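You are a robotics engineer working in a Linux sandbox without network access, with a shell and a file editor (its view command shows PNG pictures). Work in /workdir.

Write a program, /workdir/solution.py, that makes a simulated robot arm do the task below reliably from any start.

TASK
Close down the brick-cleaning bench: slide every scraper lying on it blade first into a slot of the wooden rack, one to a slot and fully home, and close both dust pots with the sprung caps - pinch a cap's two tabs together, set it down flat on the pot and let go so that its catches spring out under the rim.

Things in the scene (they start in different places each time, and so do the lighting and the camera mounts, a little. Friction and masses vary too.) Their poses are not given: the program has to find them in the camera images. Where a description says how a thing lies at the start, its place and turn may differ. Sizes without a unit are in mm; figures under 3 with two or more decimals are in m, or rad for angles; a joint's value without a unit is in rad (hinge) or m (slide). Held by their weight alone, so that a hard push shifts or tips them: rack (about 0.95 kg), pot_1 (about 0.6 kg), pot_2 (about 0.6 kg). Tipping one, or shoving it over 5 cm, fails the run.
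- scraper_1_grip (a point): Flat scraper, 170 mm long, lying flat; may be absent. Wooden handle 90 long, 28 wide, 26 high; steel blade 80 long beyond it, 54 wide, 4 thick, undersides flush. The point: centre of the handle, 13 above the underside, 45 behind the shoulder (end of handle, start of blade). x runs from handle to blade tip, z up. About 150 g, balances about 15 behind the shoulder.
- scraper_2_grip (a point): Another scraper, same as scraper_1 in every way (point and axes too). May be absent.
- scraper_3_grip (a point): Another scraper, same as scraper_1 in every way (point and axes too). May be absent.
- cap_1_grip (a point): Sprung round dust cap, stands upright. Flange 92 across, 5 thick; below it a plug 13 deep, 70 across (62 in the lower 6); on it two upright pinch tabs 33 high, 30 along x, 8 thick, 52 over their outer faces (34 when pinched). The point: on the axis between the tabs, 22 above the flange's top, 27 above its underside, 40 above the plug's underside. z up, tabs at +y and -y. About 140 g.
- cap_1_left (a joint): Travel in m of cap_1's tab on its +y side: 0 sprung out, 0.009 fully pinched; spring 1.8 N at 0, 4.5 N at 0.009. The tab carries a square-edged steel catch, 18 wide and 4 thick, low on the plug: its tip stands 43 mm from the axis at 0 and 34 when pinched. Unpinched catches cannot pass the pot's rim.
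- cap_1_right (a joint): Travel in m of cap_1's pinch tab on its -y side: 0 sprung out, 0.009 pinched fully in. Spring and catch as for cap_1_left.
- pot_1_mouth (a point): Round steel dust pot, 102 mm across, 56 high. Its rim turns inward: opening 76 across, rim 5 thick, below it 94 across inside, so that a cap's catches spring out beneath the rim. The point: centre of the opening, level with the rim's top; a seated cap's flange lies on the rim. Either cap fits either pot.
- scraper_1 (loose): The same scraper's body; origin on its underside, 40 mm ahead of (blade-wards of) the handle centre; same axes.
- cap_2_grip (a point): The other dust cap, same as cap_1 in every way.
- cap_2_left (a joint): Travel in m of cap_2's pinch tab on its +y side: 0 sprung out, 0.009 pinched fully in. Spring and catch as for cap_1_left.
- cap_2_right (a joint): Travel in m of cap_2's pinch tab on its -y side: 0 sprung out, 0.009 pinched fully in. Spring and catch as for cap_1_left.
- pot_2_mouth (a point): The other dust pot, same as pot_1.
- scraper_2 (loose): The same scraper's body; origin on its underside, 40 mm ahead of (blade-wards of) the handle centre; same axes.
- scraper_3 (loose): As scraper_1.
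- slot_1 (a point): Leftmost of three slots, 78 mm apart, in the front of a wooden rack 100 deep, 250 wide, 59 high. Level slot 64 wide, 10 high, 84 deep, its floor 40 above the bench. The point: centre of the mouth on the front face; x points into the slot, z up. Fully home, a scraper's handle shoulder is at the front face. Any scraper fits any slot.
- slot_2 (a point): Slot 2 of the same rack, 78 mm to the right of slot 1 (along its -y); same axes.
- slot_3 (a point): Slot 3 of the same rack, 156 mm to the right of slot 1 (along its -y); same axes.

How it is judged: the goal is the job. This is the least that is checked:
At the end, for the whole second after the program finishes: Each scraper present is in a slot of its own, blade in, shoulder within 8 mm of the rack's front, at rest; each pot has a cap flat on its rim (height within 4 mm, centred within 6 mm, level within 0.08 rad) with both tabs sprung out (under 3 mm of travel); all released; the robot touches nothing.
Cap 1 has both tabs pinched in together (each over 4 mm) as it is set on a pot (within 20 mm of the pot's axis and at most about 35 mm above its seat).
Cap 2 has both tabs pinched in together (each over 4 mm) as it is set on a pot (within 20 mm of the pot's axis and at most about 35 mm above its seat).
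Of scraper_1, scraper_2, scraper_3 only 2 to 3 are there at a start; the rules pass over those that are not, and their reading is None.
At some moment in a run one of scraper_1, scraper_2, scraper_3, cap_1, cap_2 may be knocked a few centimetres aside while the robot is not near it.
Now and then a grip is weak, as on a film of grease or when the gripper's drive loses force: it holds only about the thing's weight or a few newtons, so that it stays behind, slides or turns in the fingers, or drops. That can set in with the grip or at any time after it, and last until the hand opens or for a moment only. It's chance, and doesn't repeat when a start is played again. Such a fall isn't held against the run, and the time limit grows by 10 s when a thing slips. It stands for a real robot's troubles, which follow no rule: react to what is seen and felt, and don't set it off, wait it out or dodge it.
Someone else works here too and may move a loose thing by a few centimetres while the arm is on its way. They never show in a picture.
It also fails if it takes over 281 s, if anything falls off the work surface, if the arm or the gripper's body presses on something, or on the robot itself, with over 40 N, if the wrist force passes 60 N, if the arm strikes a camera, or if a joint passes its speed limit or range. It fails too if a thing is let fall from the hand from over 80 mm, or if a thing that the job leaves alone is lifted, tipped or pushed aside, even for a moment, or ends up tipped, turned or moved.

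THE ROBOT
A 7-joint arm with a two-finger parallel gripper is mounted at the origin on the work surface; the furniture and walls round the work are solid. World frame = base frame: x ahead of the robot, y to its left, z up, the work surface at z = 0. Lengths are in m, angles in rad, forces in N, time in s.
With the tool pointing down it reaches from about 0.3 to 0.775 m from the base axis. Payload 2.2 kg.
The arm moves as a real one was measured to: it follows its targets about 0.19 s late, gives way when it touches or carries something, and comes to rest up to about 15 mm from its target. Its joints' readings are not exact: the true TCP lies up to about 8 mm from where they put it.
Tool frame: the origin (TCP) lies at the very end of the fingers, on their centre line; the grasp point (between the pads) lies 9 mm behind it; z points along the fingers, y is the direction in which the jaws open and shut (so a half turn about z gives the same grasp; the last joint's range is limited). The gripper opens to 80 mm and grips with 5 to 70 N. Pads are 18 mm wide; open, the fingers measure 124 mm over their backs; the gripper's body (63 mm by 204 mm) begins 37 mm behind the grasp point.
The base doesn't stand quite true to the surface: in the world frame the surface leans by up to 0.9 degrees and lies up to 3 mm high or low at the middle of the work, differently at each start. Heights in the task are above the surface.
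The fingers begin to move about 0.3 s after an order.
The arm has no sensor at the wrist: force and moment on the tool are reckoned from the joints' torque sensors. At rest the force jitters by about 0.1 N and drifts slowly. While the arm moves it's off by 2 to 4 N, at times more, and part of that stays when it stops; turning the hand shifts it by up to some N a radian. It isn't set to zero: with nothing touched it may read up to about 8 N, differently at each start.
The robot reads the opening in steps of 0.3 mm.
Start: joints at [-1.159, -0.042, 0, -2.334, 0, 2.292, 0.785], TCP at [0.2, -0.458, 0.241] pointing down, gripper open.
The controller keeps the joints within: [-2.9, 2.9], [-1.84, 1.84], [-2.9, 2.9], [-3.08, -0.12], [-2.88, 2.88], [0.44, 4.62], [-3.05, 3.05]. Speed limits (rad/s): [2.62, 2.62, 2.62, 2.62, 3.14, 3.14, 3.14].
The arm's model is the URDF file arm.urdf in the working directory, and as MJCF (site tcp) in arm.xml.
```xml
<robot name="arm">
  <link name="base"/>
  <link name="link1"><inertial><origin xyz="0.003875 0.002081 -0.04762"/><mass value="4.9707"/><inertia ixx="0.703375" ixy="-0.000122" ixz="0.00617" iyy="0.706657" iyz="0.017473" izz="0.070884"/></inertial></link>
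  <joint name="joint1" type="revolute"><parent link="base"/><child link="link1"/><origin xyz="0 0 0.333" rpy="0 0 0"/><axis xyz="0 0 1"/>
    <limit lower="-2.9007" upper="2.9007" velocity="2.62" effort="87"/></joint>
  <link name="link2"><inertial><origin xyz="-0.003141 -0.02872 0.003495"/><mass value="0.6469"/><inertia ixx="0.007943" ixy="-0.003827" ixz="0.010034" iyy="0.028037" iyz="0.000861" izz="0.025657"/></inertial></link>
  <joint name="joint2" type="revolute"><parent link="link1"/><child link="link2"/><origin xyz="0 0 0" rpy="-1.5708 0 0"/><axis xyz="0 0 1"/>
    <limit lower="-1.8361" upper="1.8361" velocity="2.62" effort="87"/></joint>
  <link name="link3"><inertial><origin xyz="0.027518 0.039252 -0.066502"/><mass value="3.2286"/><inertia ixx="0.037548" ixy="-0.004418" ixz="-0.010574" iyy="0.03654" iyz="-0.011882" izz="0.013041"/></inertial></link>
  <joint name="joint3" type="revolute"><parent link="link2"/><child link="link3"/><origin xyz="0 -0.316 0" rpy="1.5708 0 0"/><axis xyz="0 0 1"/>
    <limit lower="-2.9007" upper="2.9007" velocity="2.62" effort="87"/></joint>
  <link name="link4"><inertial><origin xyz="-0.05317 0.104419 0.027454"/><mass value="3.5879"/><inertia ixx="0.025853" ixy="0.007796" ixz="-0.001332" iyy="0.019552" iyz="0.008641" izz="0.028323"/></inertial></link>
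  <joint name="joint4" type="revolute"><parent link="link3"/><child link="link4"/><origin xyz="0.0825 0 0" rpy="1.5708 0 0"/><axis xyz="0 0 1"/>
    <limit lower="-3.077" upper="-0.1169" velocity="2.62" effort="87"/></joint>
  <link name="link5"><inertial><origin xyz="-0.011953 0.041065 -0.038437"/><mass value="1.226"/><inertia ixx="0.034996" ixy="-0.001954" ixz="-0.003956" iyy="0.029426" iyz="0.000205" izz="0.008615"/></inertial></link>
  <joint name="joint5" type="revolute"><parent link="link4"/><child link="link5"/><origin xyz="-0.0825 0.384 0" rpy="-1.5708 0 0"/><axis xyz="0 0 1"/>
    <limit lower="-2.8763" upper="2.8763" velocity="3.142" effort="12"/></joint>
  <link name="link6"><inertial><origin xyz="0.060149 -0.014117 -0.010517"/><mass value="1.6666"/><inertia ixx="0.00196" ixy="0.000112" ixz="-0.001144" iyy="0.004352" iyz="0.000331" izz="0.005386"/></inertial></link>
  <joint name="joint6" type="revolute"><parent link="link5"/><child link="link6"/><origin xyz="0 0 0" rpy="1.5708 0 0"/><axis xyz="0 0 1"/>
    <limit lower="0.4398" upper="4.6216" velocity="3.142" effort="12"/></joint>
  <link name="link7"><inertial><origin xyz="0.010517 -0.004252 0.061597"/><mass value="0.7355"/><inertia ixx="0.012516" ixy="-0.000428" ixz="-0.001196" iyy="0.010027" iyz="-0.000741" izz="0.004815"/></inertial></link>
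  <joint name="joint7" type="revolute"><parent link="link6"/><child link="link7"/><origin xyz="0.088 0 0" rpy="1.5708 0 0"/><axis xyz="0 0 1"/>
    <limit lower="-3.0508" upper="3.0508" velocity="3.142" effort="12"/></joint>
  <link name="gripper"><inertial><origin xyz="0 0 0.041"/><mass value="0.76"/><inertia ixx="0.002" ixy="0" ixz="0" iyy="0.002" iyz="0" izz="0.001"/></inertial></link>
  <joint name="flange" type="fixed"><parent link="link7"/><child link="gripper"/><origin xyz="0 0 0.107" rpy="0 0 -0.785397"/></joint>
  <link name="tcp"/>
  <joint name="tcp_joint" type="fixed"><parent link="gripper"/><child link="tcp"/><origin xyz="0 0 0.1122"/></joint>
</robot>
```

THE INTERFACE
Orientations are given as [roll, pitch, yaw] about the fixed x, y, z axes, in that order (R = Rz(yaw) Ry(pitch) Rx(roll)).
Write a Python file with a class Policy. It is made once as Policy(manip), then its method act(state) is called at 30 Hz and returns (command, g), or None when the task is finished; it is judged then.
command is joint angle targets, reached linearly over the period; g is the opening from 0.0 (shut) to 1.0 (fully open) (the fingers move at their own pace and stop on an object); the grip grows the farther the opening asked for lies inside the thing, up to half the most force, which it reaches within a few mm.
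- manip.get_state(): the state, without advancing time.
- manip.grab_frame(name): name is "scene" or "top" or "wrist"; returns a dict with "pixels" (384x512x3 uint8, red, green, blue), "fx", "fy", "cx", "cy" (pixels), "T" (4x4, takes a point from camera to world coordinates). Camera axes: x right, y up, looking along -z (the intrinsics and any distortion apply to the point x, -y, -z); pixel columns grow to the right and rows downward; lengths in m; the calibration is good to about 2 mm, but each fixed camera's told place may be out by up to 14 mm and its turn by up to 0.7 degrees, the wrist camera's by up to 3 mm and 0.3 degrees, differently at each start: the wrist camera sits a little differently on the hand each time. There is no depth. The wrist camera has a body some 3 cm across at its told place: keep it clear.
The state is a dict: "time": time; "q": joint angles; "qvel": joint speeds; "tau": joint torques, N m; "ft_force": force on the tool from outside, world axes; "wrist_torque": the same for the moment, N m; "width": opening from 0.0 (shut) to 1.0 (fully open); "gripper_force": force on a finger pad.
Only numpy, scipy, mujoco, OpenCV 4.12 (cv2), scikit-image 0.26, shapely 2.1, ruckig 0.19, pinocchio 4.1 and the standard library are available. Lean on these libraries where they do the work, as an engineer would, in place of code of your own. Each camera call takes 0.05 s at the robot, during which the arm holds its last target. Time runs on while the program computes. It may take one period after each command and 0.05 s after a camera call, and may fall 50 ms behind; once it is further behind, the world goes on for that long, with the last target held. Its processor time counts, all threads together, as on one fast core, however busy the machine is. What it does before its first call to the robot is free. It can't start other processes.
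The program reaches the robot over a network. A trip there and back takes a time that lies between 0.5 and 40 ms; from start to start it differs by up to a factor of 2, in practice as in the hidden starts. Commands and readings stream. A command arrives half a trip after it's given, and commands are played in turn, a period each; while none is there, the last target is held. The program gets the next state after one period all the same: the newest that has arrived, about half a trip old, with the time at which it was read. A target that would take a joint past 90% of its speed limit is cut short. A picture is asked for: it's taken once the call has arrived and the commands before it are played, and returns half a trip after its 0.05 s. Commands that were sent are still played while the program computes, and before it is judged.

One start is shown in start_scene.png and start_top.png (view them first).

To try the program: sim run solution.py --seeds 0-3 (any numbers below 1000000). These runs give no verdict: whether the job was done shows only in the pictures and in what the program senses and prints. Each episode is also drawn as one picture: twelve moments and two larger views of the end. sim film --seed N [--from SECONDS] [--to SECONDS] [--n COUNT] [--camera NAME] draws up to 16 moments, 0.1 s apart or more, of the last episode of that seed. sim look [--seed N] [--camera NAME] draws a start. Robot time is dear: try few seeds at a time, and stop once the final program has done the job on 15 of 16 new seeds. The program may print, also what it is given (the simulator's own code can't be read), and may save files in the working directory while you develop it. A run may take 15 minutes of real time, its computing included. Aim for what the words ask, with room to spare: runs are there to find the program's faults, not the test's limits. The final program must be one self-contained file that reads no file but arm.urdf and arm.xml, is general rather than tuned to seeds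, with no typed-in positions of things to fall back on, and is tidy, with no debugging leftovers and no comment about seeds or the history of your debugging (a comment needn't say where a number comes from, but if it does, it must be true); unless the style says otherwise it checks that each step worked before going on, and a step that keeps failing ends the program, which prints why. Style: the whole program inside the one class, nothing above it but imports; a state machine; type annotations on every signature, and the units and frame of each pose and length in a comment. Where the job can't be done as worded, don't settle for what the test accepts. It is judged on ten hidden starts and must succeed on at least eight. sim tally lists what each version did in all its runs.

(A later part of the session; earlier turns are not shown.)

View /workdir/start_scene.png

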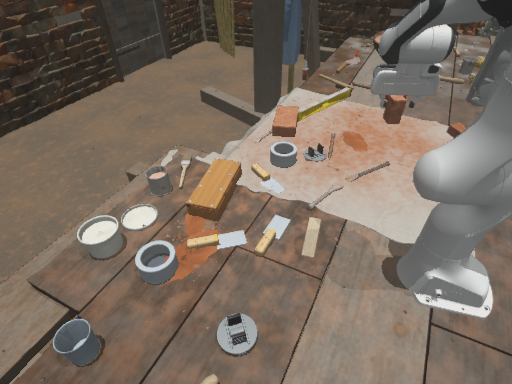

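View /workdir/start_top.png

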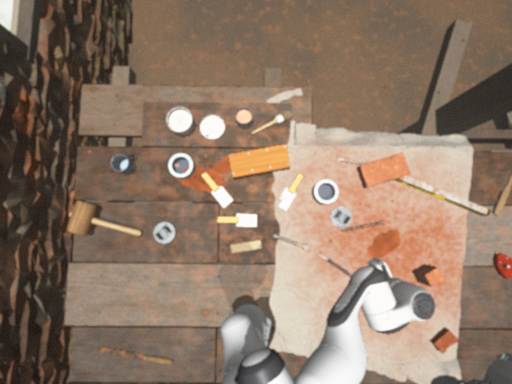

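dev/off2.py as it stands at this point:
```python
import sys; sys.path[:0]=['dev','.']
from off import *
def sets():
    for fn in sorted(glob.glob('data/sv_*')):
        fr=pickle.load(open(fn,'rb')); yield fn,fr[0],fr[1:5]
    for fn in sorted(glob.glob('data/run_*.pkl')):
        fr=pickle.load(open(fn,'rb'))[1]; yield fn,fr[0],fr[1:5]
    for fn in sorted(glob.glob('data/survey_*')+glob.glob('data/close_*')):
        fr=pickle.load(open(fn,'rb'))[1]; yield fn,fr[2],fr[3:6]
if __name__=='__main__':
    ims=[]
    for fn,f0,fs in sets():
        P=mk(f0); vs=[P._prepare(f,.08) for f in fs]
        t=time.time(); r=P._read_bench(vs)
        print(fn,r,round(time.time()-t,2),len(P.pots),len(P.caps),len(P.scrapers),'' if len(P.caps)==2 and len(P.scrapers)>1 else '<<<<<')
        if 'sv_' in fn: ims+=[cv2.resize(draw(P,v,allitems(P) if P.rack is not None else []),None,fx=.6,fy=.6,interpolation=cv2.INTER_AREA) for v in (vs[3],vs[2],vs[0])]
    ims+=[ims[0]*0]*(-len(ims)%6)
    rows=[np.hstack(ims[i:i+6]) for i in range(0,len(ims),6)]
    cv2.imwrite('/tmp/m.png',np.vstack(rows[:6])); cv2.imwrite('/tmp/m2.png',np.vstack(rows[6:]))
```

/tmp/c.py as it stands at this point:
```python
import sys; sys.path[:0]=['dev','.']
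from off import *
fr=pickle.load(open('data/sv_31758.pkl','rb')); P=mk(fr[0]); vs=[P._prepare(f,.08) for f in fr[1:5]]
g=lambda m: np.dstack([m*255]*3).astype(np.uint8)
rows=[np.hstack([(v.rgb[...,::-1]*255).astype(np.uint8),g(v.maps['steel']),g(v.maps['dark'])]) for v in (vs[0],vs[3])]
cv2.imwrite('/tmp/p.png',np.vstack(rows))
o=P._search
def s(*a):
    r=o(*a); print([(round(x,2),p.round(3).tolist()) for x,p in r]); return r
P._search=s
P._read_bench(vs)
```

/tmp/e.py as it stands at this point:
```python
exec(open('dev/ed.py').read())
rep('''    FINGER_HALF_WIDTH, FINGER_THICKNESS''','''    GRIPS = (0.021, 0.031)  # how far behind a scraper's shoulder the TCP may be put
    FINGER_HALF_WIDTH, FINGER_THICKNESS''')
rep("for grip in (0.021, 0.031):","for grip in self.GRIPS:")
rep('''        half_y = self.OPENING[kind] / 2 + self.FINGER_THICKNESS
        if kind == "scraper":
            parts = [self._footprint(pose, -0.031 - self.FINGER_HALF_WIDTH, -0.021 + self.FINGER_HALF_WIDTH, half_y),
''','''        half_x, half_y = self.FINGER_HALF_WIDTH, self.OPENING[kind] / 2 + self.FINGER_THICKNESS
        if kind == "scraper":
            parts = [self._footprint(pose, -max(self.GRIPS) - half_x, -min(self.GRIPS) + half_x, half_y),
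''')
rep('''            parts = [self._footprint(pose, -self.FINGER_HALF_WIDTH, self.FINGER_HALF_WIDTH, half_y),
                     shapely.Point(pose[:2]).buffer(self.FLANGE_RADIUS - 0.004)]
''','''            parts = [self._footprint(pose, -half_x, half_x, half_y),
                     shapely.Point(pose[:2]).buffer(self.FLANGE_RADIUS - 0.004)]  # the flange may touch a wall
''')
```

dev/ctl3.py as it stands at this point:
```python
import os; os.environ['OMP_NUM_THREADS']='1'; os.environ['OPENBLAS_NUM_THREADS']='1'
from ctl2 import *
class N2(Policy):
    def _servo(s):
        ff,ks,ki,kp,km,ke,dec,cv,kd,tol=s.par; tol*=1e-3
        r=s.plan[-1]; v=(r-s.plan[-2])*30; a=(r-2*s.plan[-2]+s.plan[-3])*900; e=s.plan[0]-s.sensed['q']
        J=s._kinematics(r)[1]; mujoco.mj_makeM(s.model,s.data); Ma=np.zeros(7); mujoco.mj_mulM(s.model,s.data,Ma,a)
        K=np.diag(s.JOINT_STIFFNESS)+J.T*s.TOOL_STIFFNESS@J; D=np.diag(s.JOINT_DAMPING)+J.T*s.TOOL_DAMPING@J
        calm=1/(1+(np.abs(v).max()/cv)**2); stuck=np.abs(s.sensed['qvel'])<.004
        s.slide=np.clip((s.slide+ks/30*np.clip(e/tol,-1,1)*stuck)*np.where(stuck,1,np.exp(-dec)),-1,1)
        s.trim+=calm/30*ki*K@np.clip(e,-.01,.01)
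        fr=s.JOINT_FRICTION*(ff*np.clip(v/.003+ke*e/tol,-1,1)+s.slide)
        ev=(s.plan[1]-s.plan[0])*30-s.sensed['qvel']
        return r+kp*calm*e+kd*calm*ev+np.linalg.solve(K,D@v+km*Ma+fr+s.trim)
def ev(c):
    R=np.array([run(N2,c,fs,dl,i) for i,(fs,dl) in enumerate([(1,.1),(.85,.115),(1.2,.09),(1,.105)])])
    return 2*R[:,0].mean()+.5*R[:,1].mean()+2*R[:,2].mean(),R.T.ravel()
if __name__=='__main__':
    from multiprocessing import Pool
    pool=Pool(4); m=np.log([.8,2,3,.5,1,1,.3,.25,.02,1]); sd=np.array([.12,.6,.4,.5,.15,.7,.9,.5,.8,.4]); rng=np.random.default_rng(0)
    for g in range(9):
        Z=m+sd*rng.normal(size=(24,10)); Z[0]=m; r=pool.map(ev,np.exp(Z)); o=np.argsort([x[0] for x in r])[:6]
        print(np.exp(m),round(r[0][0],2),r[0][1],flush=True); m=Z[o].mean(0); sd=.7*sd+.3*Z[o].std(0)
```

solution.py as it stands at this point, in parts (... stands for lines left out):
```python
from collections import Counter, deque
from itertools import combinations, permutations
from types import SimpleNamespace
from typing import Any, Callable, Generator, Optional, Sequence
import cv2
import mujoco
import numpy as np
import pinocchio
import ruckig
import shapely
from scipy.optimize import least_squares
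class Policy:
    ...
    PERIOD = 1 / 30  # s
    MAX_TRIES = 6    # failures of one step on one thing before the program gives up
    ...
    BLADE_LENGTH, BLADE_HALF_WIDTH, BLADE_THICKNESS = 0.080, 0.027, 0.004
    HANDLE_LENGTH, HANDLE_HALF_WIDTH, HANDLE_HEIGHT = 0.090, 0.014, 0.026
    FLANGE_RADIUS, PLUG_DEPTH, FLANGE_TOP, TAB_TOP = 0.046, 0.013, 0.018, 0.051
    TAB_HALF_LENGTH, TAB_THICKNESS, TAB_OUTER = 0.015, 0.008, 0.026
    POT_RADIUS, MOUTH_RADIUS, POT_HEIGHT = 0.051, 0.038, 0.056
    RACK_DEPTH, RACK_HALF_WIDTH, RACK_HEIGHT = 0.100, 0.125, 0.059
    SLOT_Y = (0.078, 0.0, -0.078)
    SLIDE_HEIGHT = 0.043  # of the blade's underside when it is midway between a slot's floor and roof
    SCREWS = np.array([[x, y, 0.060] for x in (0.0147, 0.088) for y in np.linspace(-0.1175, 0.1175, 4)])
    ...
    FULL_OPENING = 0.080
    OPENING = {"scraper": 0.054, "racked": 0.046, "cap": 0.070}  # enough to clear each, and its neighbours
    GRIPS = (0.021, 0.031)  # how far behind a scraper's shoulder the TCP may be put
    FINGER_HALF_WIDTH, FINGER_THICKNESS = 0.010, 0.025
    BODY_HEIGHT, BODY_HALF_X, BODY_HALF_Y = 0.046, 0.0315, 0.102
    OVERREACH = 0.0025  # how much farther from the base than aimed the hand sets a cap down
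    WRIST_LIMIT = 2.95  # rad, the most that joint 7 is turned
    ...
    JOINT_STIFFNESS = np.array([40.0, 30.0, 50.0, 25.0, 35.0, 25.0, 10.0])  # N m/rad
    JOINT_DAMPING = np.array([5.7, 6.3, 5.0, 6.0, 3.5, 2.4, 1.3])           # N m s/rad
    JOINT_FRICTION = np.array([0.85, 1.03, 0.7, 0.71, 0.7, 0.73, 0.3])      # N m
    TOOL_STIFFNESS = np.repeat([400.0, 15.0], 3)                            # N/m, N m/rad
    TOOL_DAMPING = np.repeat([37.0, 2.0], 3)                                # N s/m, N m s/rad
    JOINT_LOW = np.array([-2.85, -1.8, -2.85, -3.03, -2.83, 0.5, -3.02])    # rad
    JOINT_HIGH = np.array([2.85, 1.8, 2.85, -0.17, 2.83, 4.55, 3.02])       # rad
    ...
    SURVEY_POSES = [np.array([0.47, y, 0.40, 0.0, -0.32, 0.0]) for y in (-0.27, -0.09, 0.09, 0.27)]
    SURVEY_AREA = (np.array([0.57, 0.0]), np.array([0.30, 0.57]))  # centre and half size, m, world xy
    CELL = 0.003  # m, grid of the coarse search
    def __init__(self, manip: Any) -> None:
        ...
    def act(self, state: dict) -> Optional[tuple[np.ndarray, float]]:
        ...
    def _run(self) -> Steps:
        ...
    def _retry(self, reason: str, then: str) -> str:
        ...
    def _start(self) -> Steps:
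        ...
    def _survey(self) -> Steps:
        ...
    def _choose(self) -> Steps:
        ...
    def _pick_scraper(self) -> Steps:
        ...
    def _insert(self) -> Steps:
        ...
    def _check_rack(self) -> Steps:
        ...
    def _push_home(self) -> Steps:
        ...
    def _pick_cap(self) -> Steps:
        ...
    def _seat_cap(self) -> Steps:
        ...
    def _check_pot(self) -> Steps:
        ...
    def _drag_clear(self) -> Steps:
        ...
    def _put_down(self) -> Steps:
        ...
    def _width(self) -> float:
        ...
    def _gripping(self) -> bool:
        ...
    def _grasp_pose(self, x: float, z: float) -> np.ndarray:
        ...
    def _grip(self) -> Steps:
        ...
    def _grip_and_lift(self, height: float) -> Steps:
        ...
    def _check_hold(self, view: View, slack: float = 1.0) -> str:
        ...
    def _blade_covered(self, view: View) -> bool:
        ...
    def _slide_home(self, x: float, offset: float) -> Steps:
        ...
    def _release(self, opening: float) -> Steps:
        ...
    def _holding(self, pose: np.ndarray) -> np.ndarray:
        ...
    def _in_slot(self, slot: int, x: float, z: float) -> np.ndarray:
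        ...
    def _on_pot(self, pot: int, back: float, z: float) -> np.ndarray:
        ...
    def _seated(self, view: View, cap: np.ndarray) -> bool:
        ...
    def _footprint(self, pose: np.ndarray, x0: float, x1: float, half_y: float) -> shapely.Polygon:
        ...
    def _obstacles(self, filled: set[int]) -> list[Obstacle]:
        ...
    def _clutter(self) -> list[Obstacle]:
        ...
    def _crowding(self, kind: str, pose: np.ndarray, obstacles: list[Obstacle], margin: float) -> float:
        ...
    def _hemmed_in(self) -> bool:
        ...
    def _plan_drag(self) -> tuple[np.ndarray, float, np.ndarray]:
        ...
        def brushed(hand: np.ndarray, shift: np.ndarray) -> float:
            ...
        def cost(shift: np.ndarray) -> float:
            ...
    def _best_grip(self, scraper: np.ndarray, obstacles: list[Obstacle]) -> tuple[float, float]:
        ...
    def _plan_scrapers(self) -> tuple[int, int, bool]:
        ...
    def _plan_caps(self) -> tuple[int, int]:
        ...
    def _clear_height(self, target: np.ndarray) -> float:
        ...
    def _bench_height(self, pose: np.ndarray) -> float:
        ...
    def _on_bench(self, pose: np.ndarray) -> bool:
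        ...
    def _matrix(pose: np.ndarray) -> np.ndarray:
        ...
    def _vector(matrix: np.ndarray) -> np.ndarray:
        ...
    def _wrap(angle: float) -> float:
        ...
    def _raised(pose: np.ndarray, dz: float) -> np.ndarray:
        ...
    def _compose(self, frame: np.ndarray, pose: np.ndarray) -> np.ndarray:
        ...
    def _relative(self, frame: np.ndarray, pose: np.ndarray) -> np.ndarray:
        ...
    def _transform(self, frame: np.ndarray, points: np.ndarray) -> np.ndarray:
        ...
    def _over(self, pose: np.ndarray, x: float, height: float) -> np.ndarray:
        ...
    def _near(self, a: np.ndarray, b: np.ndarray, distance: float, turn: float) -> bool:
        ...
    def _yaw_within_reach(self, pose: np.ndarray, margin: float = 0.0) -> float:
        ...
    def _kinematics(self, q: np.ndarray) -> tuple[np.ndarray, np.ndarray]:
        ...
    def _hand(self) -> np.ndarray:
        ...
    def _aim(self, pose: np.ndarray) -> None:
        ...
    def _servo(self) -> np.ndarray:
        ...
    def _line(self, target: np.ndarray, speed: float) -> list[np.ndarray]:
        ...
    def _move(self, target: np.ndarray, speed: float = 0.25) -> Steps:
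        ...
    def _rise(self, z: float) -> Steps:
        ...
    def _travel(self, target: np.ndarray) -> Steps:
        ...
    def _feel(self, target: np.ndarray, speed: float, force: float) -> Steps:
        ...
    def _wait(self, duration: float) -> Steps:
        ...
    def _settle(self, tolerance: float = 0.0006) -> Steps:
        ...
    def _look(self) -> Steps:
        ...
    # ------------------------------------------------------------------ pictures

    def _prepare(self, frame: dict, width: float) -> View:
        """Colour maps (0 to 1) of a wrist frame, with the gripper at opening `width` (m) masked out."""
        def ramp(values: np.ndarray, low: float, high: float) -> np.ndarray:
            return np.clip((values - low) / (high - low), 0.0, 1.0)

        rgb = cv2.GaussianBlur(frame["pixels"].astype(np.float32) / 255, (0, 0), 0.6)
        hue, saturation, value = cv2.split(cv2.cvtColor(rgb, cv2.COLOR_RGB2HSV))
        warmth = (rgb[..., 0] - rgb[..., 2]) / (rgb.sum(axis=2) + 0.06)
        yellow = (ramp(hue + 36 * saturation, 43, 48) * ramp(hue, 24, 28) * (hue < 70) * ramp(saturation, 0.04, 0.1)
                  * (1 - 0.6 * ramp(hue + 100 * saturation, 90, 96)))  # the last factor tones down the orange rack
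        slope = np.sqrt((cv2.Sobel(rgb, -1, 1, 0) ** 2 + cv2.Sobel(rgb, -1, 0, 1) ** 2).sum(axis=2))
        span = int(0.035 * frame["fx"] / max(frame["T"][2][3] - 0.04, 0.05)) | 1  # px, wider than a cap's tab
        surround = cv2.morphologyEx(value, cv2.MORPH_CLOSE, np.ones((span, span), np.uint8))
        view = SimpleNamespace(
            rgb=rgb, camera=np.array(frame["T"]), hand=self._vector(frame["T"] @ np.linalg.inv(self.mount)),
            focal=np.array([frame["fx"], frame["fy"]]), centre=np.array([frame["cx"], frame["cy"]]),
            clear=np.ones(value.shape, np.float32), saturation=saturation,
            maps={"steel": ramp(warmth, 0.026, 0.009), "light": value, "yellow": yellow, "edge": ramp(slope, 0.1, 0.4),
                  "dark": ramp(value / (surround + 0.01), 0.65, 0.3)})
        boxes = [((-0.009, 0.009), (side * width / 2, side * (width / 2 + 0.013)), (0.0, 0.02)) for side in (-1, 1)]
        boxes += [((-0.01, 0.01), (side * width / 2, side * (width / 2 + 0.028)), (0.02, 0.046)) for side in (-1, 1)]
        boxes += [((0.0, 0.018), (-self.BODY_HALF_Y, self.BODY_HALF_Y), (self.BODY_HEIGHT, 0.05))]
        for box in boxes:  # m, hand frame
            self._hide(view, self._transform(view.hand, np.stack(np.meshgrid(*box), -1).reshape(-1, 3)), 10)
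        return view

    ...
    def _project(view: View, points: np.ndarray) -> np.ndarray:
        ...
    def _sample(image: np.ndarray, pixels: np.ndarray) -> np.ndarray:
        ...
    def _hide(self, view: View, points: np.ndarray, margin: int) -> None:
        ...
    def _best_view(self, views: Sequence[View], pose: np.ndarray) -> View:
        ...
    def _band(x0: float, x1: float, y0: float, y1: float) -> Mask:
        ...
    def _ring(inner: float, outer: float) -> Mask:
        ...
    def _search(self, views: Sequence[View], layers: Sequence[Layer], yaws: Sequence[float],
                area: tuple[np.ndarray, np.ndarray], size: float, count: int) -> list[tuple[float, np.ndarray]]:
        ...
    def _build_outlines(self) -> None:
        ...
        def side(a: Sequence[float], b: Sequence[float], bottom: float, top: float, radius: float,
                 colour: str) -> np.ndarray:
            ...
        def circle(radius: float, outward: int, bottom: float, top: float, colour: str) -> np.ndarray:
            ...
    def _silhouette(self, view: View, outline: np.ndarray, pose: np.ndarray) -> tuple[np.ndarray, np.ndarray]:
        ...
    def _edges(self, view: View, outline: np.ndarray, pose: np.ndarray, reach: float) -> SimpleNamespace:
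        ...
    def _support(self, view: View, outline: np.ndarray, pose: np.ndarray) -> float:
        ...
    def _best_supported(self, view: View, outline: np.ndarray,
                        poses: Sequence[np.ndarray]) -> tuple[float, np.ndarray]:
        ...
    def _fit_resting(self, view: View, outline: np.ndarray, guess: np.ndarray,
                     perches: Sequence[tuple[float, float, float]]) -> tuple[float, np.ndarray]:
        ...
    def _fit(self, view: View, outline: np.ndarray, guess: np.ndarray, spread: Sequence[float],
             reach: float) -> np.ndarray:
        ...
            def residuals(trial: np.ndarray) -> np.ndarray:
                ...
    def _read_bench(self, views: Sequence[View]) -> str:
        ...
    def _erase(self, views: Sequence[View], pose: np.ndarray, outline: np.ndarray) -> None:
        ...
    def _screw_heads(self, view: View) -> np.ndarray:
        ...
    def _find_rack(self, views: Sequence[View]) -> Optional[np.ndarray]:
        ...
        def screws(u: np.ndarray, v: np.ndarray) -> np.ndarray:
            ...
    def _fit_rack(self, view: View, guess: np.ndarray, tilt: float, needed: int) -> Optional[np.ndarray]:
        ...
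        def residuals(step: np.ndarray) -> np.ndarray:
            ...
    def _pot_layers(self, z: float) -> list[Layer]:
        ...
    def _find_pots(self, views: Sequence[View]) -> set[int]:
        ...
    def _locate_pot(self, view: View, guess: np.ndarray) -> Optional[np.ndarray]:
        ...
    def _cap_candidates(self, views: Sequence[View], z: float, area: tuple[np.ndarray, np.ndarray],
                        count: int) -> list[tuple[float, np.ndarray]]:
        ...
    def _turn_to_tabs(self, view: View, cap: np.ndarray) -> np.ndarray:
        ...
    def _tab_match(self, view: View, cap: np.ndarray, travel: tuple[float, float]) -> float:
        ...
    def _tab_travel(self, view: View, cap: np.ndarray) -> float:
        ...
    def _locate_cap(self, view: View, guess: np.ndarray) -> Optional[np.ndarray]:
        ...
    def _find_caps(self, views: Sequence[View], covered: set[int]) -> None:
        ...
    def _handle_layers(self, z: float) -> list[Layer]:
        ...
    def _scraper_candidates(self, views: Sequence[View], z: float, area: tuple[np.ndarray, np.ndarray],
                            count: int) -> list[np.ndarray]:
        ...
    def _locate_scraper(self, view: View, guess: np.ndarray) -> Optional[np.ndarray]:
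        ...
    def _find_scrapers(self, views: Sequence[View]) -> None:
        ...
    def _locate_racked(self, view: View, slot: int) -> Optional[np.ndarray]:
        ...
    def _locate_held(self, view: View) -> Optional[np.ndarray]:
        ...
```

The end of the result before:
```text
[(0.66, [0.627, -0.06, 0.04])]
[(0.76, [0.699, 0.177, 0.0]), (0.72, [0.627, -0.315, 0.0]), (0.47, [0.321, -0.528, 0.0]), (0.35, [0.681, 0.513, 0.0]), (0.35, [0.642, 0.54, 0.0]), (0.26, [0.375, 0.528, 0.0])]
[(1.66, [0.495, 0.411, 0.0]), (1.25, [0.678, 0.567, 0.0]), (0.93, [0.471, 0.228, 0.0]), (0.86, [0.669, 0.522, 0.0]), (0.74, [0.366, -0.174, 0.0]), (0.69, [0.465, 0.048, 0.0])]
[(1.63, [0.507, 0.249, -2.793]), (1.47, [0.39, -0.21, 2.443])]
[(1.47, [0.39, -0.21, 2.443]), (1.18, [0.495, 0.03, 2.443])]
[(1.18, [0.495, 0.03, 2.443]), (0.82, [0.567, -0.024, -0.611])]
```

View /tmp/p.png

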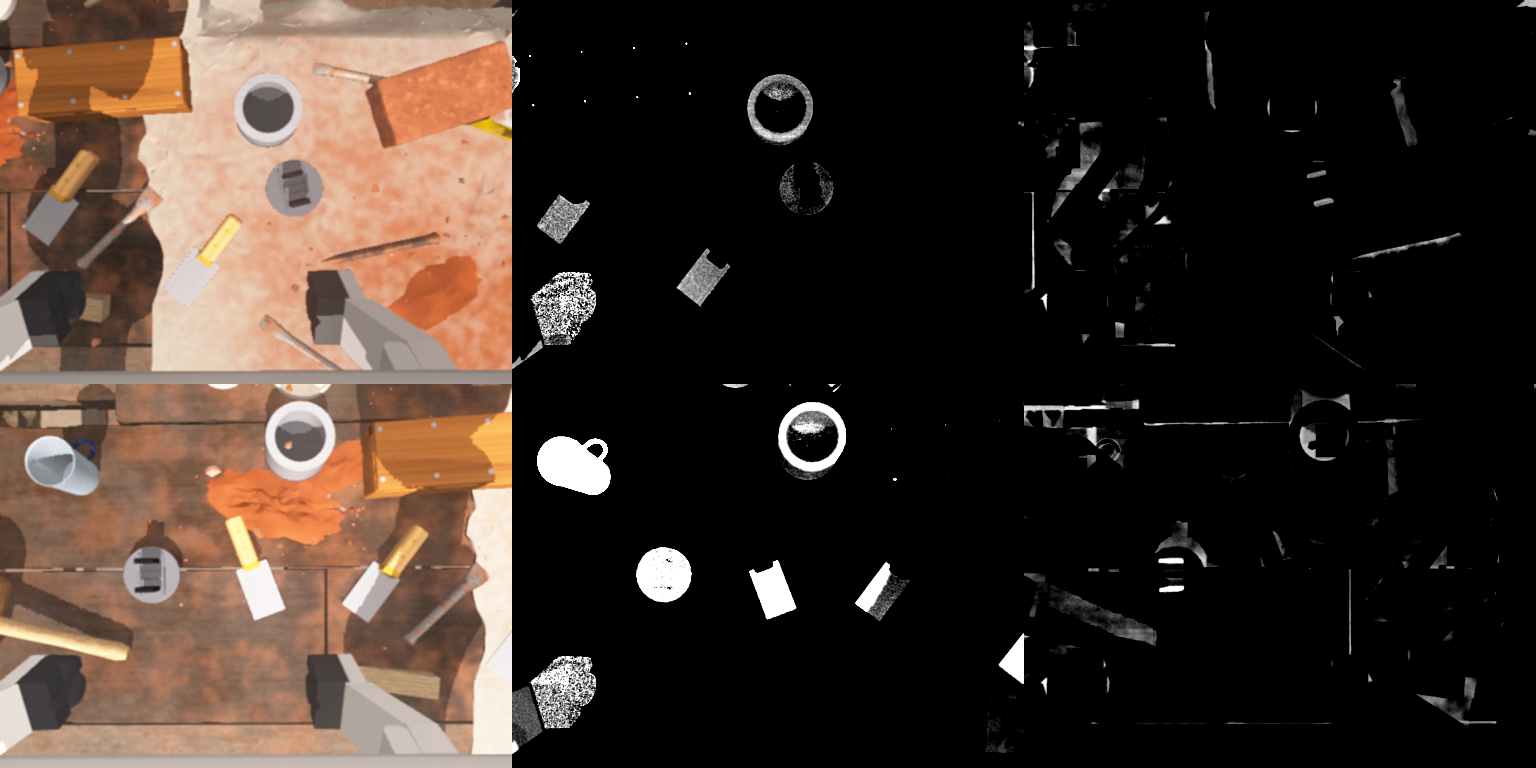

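```bash
cd /workdir && cat > /tmp/c.py <<'EOF'
import sys; sys.path[:0]=['dev','.']
from off2 import *
import os
cache={}
def W(c): c=np.asarray(c); return (c[...,0]-c[...,2])/(c.sum(-1)+.06)
for fn,f0,fs in sets():
    if 'run_27' in fn: continue
    P=mk(f0); vs=[P._prepare(f,.08) for f in fs]; P._read_bench(vs)
    if '31758' in fn:
        v=vs[0]; d=v.camera[:3,:3]@np.array([(294-v.centre[0])/v.focal[0],-(188-v.centre[1])/v.focal[1],-1]); p=v.camera[:3,3]+d*(.018-v.camera[2,3])/d[2]; P.caps.append(np.r_[p[:2],0,0,0,0])
    cache[fn]=(P.rack,P.pots,P.caps,P.scrapers)
    a=np.linspace(0,6.28,40); out=[]
    for c in P.caps:
        v=P._best_view(vs,c); px=P._project(v,P._transform(c,np.c_[.039*np.cos(a),.039*np.sin(a),0*a+.018])); w=np.median(W(P._sample(v.rgb,px[None])))
        b=v.rgb[-6:,60:-60].reshape(-1,3).mean(0)
        px=P._project(v,P._transform(c,np.c_[.07*np.cos(a),.07*np.sin(a),0*a])); g=np.percentile(W(P._sample(v.rgb,px[None])),20)
        out.append(f"cap {w*1e3:4.0f} body {W(b)*1e3:4.0f} ({b.mean():.2f}) ground {g*1e3:4.0f} |")
    for c in P.scrapers:
        v=P._best_view(vs,c); px=P._project(v,P._transform(c,np.c_[.04+.02*np.cos(a),.02*np.sin(a),0*a+.004])); w=np.median(W(P._sample(v.rgb,px[None])))
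        out.append(f"{w*1e3:4.0f}")
    print(fn[5:20].ljust(16),*out)
pickle.dump(cache,open('/tmp/cache.pkl','wb'))
EOF
python /tmp/c.py
```

```text
sv_01675.pkl     cap  -25 body  -10 (0.60) ground   78 | cap  -13 body   -9 (0.74) ground  104 |  -23  -21   27
sv_03277.pkl     cap   -1 body   10 (0.90) ground  125 | cap   12 body   19 (0.75) ground   91 |   -0    1   -1
sv_18008.pkl     cap  -10 body    5 (0.88) ground  144 | cap  -10 body    7 (0.81) ground  109 |   -4   -6   -3
sv_21671.pkl     cap   -2 body   11 (0.70) ground  135 | cap   -4 body   14 (0.53) ground  138 |    1    8
sv_29040.pkl     cap  -16 body    7 (0.70) ground  119 | cap  -18 body    7 (0.56) ground   88 |   -2  -13   18
sv_31758.pkl     cap    6 body   32 (0.74) ground  145 | cap   24 body   38 (0.59) ground  108 |    5   17   18
sv_32231.pkl     cap  -18 body    1 (0.88) ground   91 | cap  -20 body    2 (0.91) ground  121 |   -2   -3   -0
sv_32334.pkl     cap  -11 body   11 (0.71) ground   86 | cap  -11 body    7 (0.89) ground  124 |   -0   -2   -1
sv_35745.pkl     cap    6 body   23 (0.38) ground   71 | cap    5 body   19 (0.47) ground  116 |   -0   -0   -0
sv_42128.pkl     cap   -9 body    3 (0.72) ground  119 | cap  -16 body    3 (0.54) ground  142 |    2  -13
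sv_44360.pkl     cap    4 body   28 (0.45) ground   82 | cap    5 body   27 (0.50) ground  123 |    1    4    0
sv_45133.pkl     cap   -7 body   10 (0.95) ground  143 | cap   -2 body   24 (0.79) ground  121 |    5    4   16
sv_45558.pkl     cap  -14 body    7 (0.74) ground  116 | cap  -14 body    8 (0.68) ground   82 |   -1   -6
sv_46078.pkl     cap    1 body   21 (0.42) ground  104 | cap   -1 body   21 (0.52) ground  136 |    1   13   15
sv_47039.pkl     cap   -5 body   12 (0.70) ground  131 | cap   -6 body   12 (0.69) ground   92 |    0   -2
sv_62049.pkl     cap  -16 body    9 (0.56) ground  105 | cap  -21 body   10 (0.44) ground   57 |  -16  -15
sv_66594.pkl     cap   -7 body   13 (0.76) ground  125 | cap   -6 body   11 (0.70) ground   88 |   -3   -3   -1
sv_74068.pkl     cap   -1 body    8 (0.62) ground   81 | cap   -2 body    7 (0.81) ground  133 |    2    2
sv_82410.pkl     cap   -7 body    8 (0.68) ground  125 | cap   -2 body   10 (0.57) ground   76 |   -0    0   -0
sv_93011.pkl     cap  -11 body   -0 (0.93) ground  122 | cap   -7 body    0 (0.77) ground   90 |  -18  -21   -6
sv_94095.pkl     cap   -1 body    7 (0.52) ground   92 | cap   -1 body    6 (0.68) ground  105 |    1    0    9
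run_25423_036.p  cap  -31 body   -5 (0.63) ground  111 | cap  -31 body   -6 (0.54) ground  106 |    0  -17    0
run_25424_190.p  cap  -14 body    1 (0.67) ground  101 | cap   -9 body    1 (0.51) ground   87 |   -3   -4   -9
run_25424_623.p  cap   -7 body   15 (0.52) ground  107 | cap   -3 body   19 (0.40) ground   87 |   -1   -0   -0
run_25424_928.p  cap   -7 body    8 (0.56) ground  120 | cap   -4 body   10 (0.51) ground   77 |   -1    0
run_26709_913.p  cap  -12 body   -7 (0.40) ground  113 | cap  -13 body   -6 (0.49) ground  137 |   -0   -1
run_26709_986.p  cap   -5 body    2 (0.95) ground  143 | cap  -15 body    6 (0.80) ground  104 |  -11   -3   -3
close_20898271.  cap   -6 body   22 (0.78) ground  142 | cap    8 body   26 (0.62) ground  101 |    5    2    3
survey_20956723  cap   -4 body    9 (0.41) ground   84 | cap   -1 body    8 (0.57) ground  124 |   -0   -1   -1
survey_20957344  cap    1 body   20 (0.54) ground  121 | cap    2 body   16 (0.44) ground   94 |   -1    0
survey_20958561  cap   -6 body   10 (0.56) ground  131 | cap   -6 body   10 (0.44) ground   89 |    4    0    4
survey_20958608  cap  -11 body    5 (0.75) ground  121 | cap  -16 body    6 (0.63) ground  110 |   -2   -5   15
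survey_20982177  cap  -28 body    0 (0.53) ground   99 | cap  -28 body    0 (0.63) ground  122 |   -1   -0    1
survey_20988569  cap  -19 body    9 (0.44) ground   74 | cap  -16 body    8 (0.53) ground  151 |   -0    0
survey_21001278  cap    1 body   35 (0.48) ground  168 | cap    3 body   36 (0.38) ground   95 |   -1    0
survey_21001420  cap    6 body    8 (0.65) ground   97 | cap    2 body    7 (0.82) ground  111 |   -3   -0
survey_21005034  cap    4 body   21 (0.63) ground  121 | cap    6 body   23 (0.51) ground  103 |  -13  -13  -14
survey_21015642  cap  -25 body    5 (0.91) ground  133 | cap  -26 body    9 (0.83) ground  144 |   -1   -1
```

```bash
cd /workdir && cat > /tmp/c2.py <<'EOF'
import pickle,glob,numpy as np
def W(c): c=np.asarray(c); return (c[...,0]-c[...,2])/(c.sum(-1)+.06)
for f in sorted(glob.glob('data/run_*.pkl')):
    fr=pickle.load(open(f,'rb'))[1]
    print(f,' '.join(f"{W((x['pixels'][-6:,60:-60]/255).reshape(-1,3).mean(0))*1e3:.0f}" for x in fr))
for f in sorted(glob.glob('data/sv_*.pkl')):
    fr=pickle.load(open(f,'rb'))
    print(f,' '.join(f"{W((x['pixels'][-6:,60:-60]/255).reshape(-1,3).mean(0))*1e3:.0f}" for x in fr))
EOF
python /tmp/c2.py; nproc
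```

```text
data/run_25423_036.pkl -5 -4 -6 -5 -5 -4 -4 -4 -5 -6 -5 -3 -5 -5 -3 -3 -5 -5 -4 -4 -4 -5 -3 -6 -3 -5 -5 -5 -5 -4 -3 -3 -3 -5 -4 -6 -5 -6 -6 -6 -5 -6 -6 -6 -5 -5 -5 -5
data/run_25424_190.pkl 1 1 1 1 1 1 1 1 1 1 1 1 2 2 1 1 1 1 1 1 2 2 1 1 1 1 1 1 1 0 0 1 1 1 2 1 1 1 1 1 1 1 1 1
data/run_25424_623.pkl 16 19 18 16 15 15 17 18 17 19 19 15 14 15 14 17 16 16 15 14 14 14 15 15 15 15 9 7 6 5 17 16 17 17 17 20 19 19 17 15 15 16
data/run_25424_928.pkl 11 10 9 10 8 15 11 11 12 12 12 13 18 15 14 12 11 11 13 13 12 12 13 15 9 9 8 7 11 10 10 9 9 9 14
data/run_26709_913.pkl -6 -7 -6 -6 -6 -6 -7 -6 -6 -7 -7 -6 -6 -6 -6 -6 -6 -6 -6 -6 -6 -6 -6 -6 -7 -7 -7 -6 -6 -6 -6 -6 -6 -6 -5 -6 -6 -6 -6 -7 -7 -6
data/run_26709_986.pkl 7 6 5 3 2 6 6 6 7 7 7 7 7 7 7 7 7 7 7 7 7 7 7 7 7 7 7 7 7 7 7 7 7 6 5 6 3 4 4 6 4 7 6 8 7 7 7 7 7 7 5 2 2 7
data/run_27063_913.pkl -6 -7 -6 -6 -6 -6 -6 -6 -6 -6 -6 -6 -6 -5 -6 -6 -6 -6 -6 -6 -6 -6 -6 -6 -6
data/run_27063_986.pkl 7 6 5 3 2 5 5 6 5 7 7 7 5 5 6 7 7 6 8 7 7 7 6 7 7
data/sv_01675.pkl -10 -10 -9 -9 -9
data/sv_03277.pkl 18 19 17 12 10
data/sv_18008.pkl 9 8 7 7 5
data/sv_21671.pkl 14 14 13 12 11
data/sv_29040.pkl 8 7 7 7 7
data/sv_31758.pkl 37 38 34 32 32
data/sv_32231.pkl 1 2 1 2 2
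data/sv_32334.pkl 12 11 10 7 7
data/sv_35745.pkl 19 21 18 18 18
data/sv_42128.pkl 4 3 3 3 3
data/sv_44360.pkl 28 28 27 27 26
data/sv_45133.pkl 28 24 18 11 10
data/sv_45558.pkl 9 9 8 7 7
data/sv_46078.pkl 22 21 20 21 21
data/sv_47039.pkl 13 12 12 12 10
data/sv_62049.pkl 10 10 10 10 9
data/sv_66594.pkl 16 13 12 13 13
data/sv_74068.pkl 8 8 8 7 7
data/sv_82410.pkl 10 10 10 10 9
data/sv_93011.pkl -0 0 -0 -0 -0
data/sv_94095.pkl 8 7 7 6 6
4
```

```bash
cd /workdir && cat > /tmp/e.py <<'EOF'
exec(open('dev/ed.py').read())
rep('''        rgb = cv2.GaussianBlur(frame["pixels"].astype(np.float32) / 255, (0, 0), 0.6)
        hue, saturation, value = cv2.split(cv2.cvtColor(rgb, cv2.COLOR_RGB2HSV))
        warmth = (rgb[..., 0] - rgb[..., 2]) / (rgb.sum(axis=2) + 0.06)
''','''        def warmth(colours: np.ndarray) -> np.ndarray:
            return (colours[..., 0] - colours[..., 2]) / (colours.sum(axis=-1) + 0.06)

        rgb = cv2.GaussianBlur(frame["pixels"].astype(np.float32) / 255, (0, 0), 0.6)
        # The gripper's grey body fills the bottom rows and shows how warm the light is; take that cast out.
        cast = max(warmth(rgb[-6:, 60:-60]).mean() - 0.005, 0.0)
        rgb *= np.array([1 - 1.5 * cast, 1.0, 1 + 1.5 * cast], np.float32)
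        hue, saturation, value = cv2.split(cv2.cvtColor(rgb, cv2.COLOR_RGB2HSV))
''')
rep('''            maps={"steel": ramp(warmth, 0.026, 0.009), "light": value, "yellow": yellow, "edge": ramp(slope, 0.1, 0.4),
                  "dark": ramp(value / (surround + 0.01), 0.65, 0.3)})''','''            maps={"steel": ramp(warmth(rgb), 0.026, 0.009), "light": value, "yellow": yellow,
                  "edge": ramp(slope, 0.1, 0.4), "dark": ramp(value / (surround + 0.01), 0.65, 0.3)})''')
EOF
python /tmp/e.py; cp /tmp/cache.pkl dev/cache.pkl
cat > dev/stress.py <<'EOF'
import os; os.environ['OMP_NUM_THREADS']='1'; os.environ['OPENBLAS_NUM_THREADS']='1'
import sys; sys.path[:0]=['dev','.']
from off2 import *
from multiprocessing import Pool
cache=pickle.load(open('dev/cache.pkl','rb'))
S=[x for x in sets() if x[0] in cache]
G={'plain':(1,1,1),'warm':(1.03,1,.96),'cool':(.97,1,1.04),'dim':(.7,.7,.7),'bright':(1.15,1.15,1.15)}
def job(a):
    i,g=a; fn,f0,fs=S[i]; P=mk(f0)
    vs=[P._prepare(dict(f,pixels=np.clip(f['pixels']*np.array(G[g]),0,255).astype(np.uint8)),.08) for f in fs]
    r=P._read_bench(vs); rack,pots,caps,scr=cache[fn]; bad=[r] if r else []
    for nm,A,B in (('pot',pots,P.pots),('cap',caps,P.caps),('scr',scr,P.scrapers)):
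        m=sum(any(np.linalg.norm(a[:2]-b[:2])<.015 for b in B) for a in A)
        if m!=len(A) or len(B)!=len(A): bad.append(f'{nm} {m}/{len(A)} n={len(B)}')
    return (g,fn,bad) if bad else None
if __name__=='__main__':
    gs=sys.argv[1:] or G
    with Pool(4) as p:
        for r in p.imap(job,[(i,g) for g in gs for i in range(len(S))]):
            if r: print(r)
    print(len(S),'sets')
EOF
time python dev/stress.py
```

```text
('bright', 'data/sv_31758.pkl', ['scr 2/3 n=2'])
('bright', 'data/sv_42128.pkl', ['a pot was not found', 'pot 1/2 n=1', 'cap 0/2 n=0', 'scr 0/2 n=0'])
('bright', 'data/sv_44360.pkl', ['a pot was not found', 'pot 0/2 n=0', 'cap 0/2 n=0', 'scr 0/3 n=0'])
('bright', 'data/sv_45133.pkl', ['a pot was not found', 'pot 1/2 n=1', 'cap 0/2 n=0', 'scr 0/3 n=0'])
('bright', 'data/sv_47039.pkl', ['a pot was not found', 'pot 1/2 n=1', 'cap 0/2 n=0', 'scr 0/2 n=0'])
('bright', 'data/sv_82410.pkl', ['a pot was not found', 'pot 1/2 n=1', 'cap 0/2 n=0', 'scr 0/3 n=0'])
('bright', 'data/run_25423_036.pkl', ['a pot was not found', 'pot 1/2 n=1', 'cap 0/2 n=0', 'scr 0/3 n=0'])
38 sets

real	2m18.523s
user	8m28.625s
sys	0m31.110s
```

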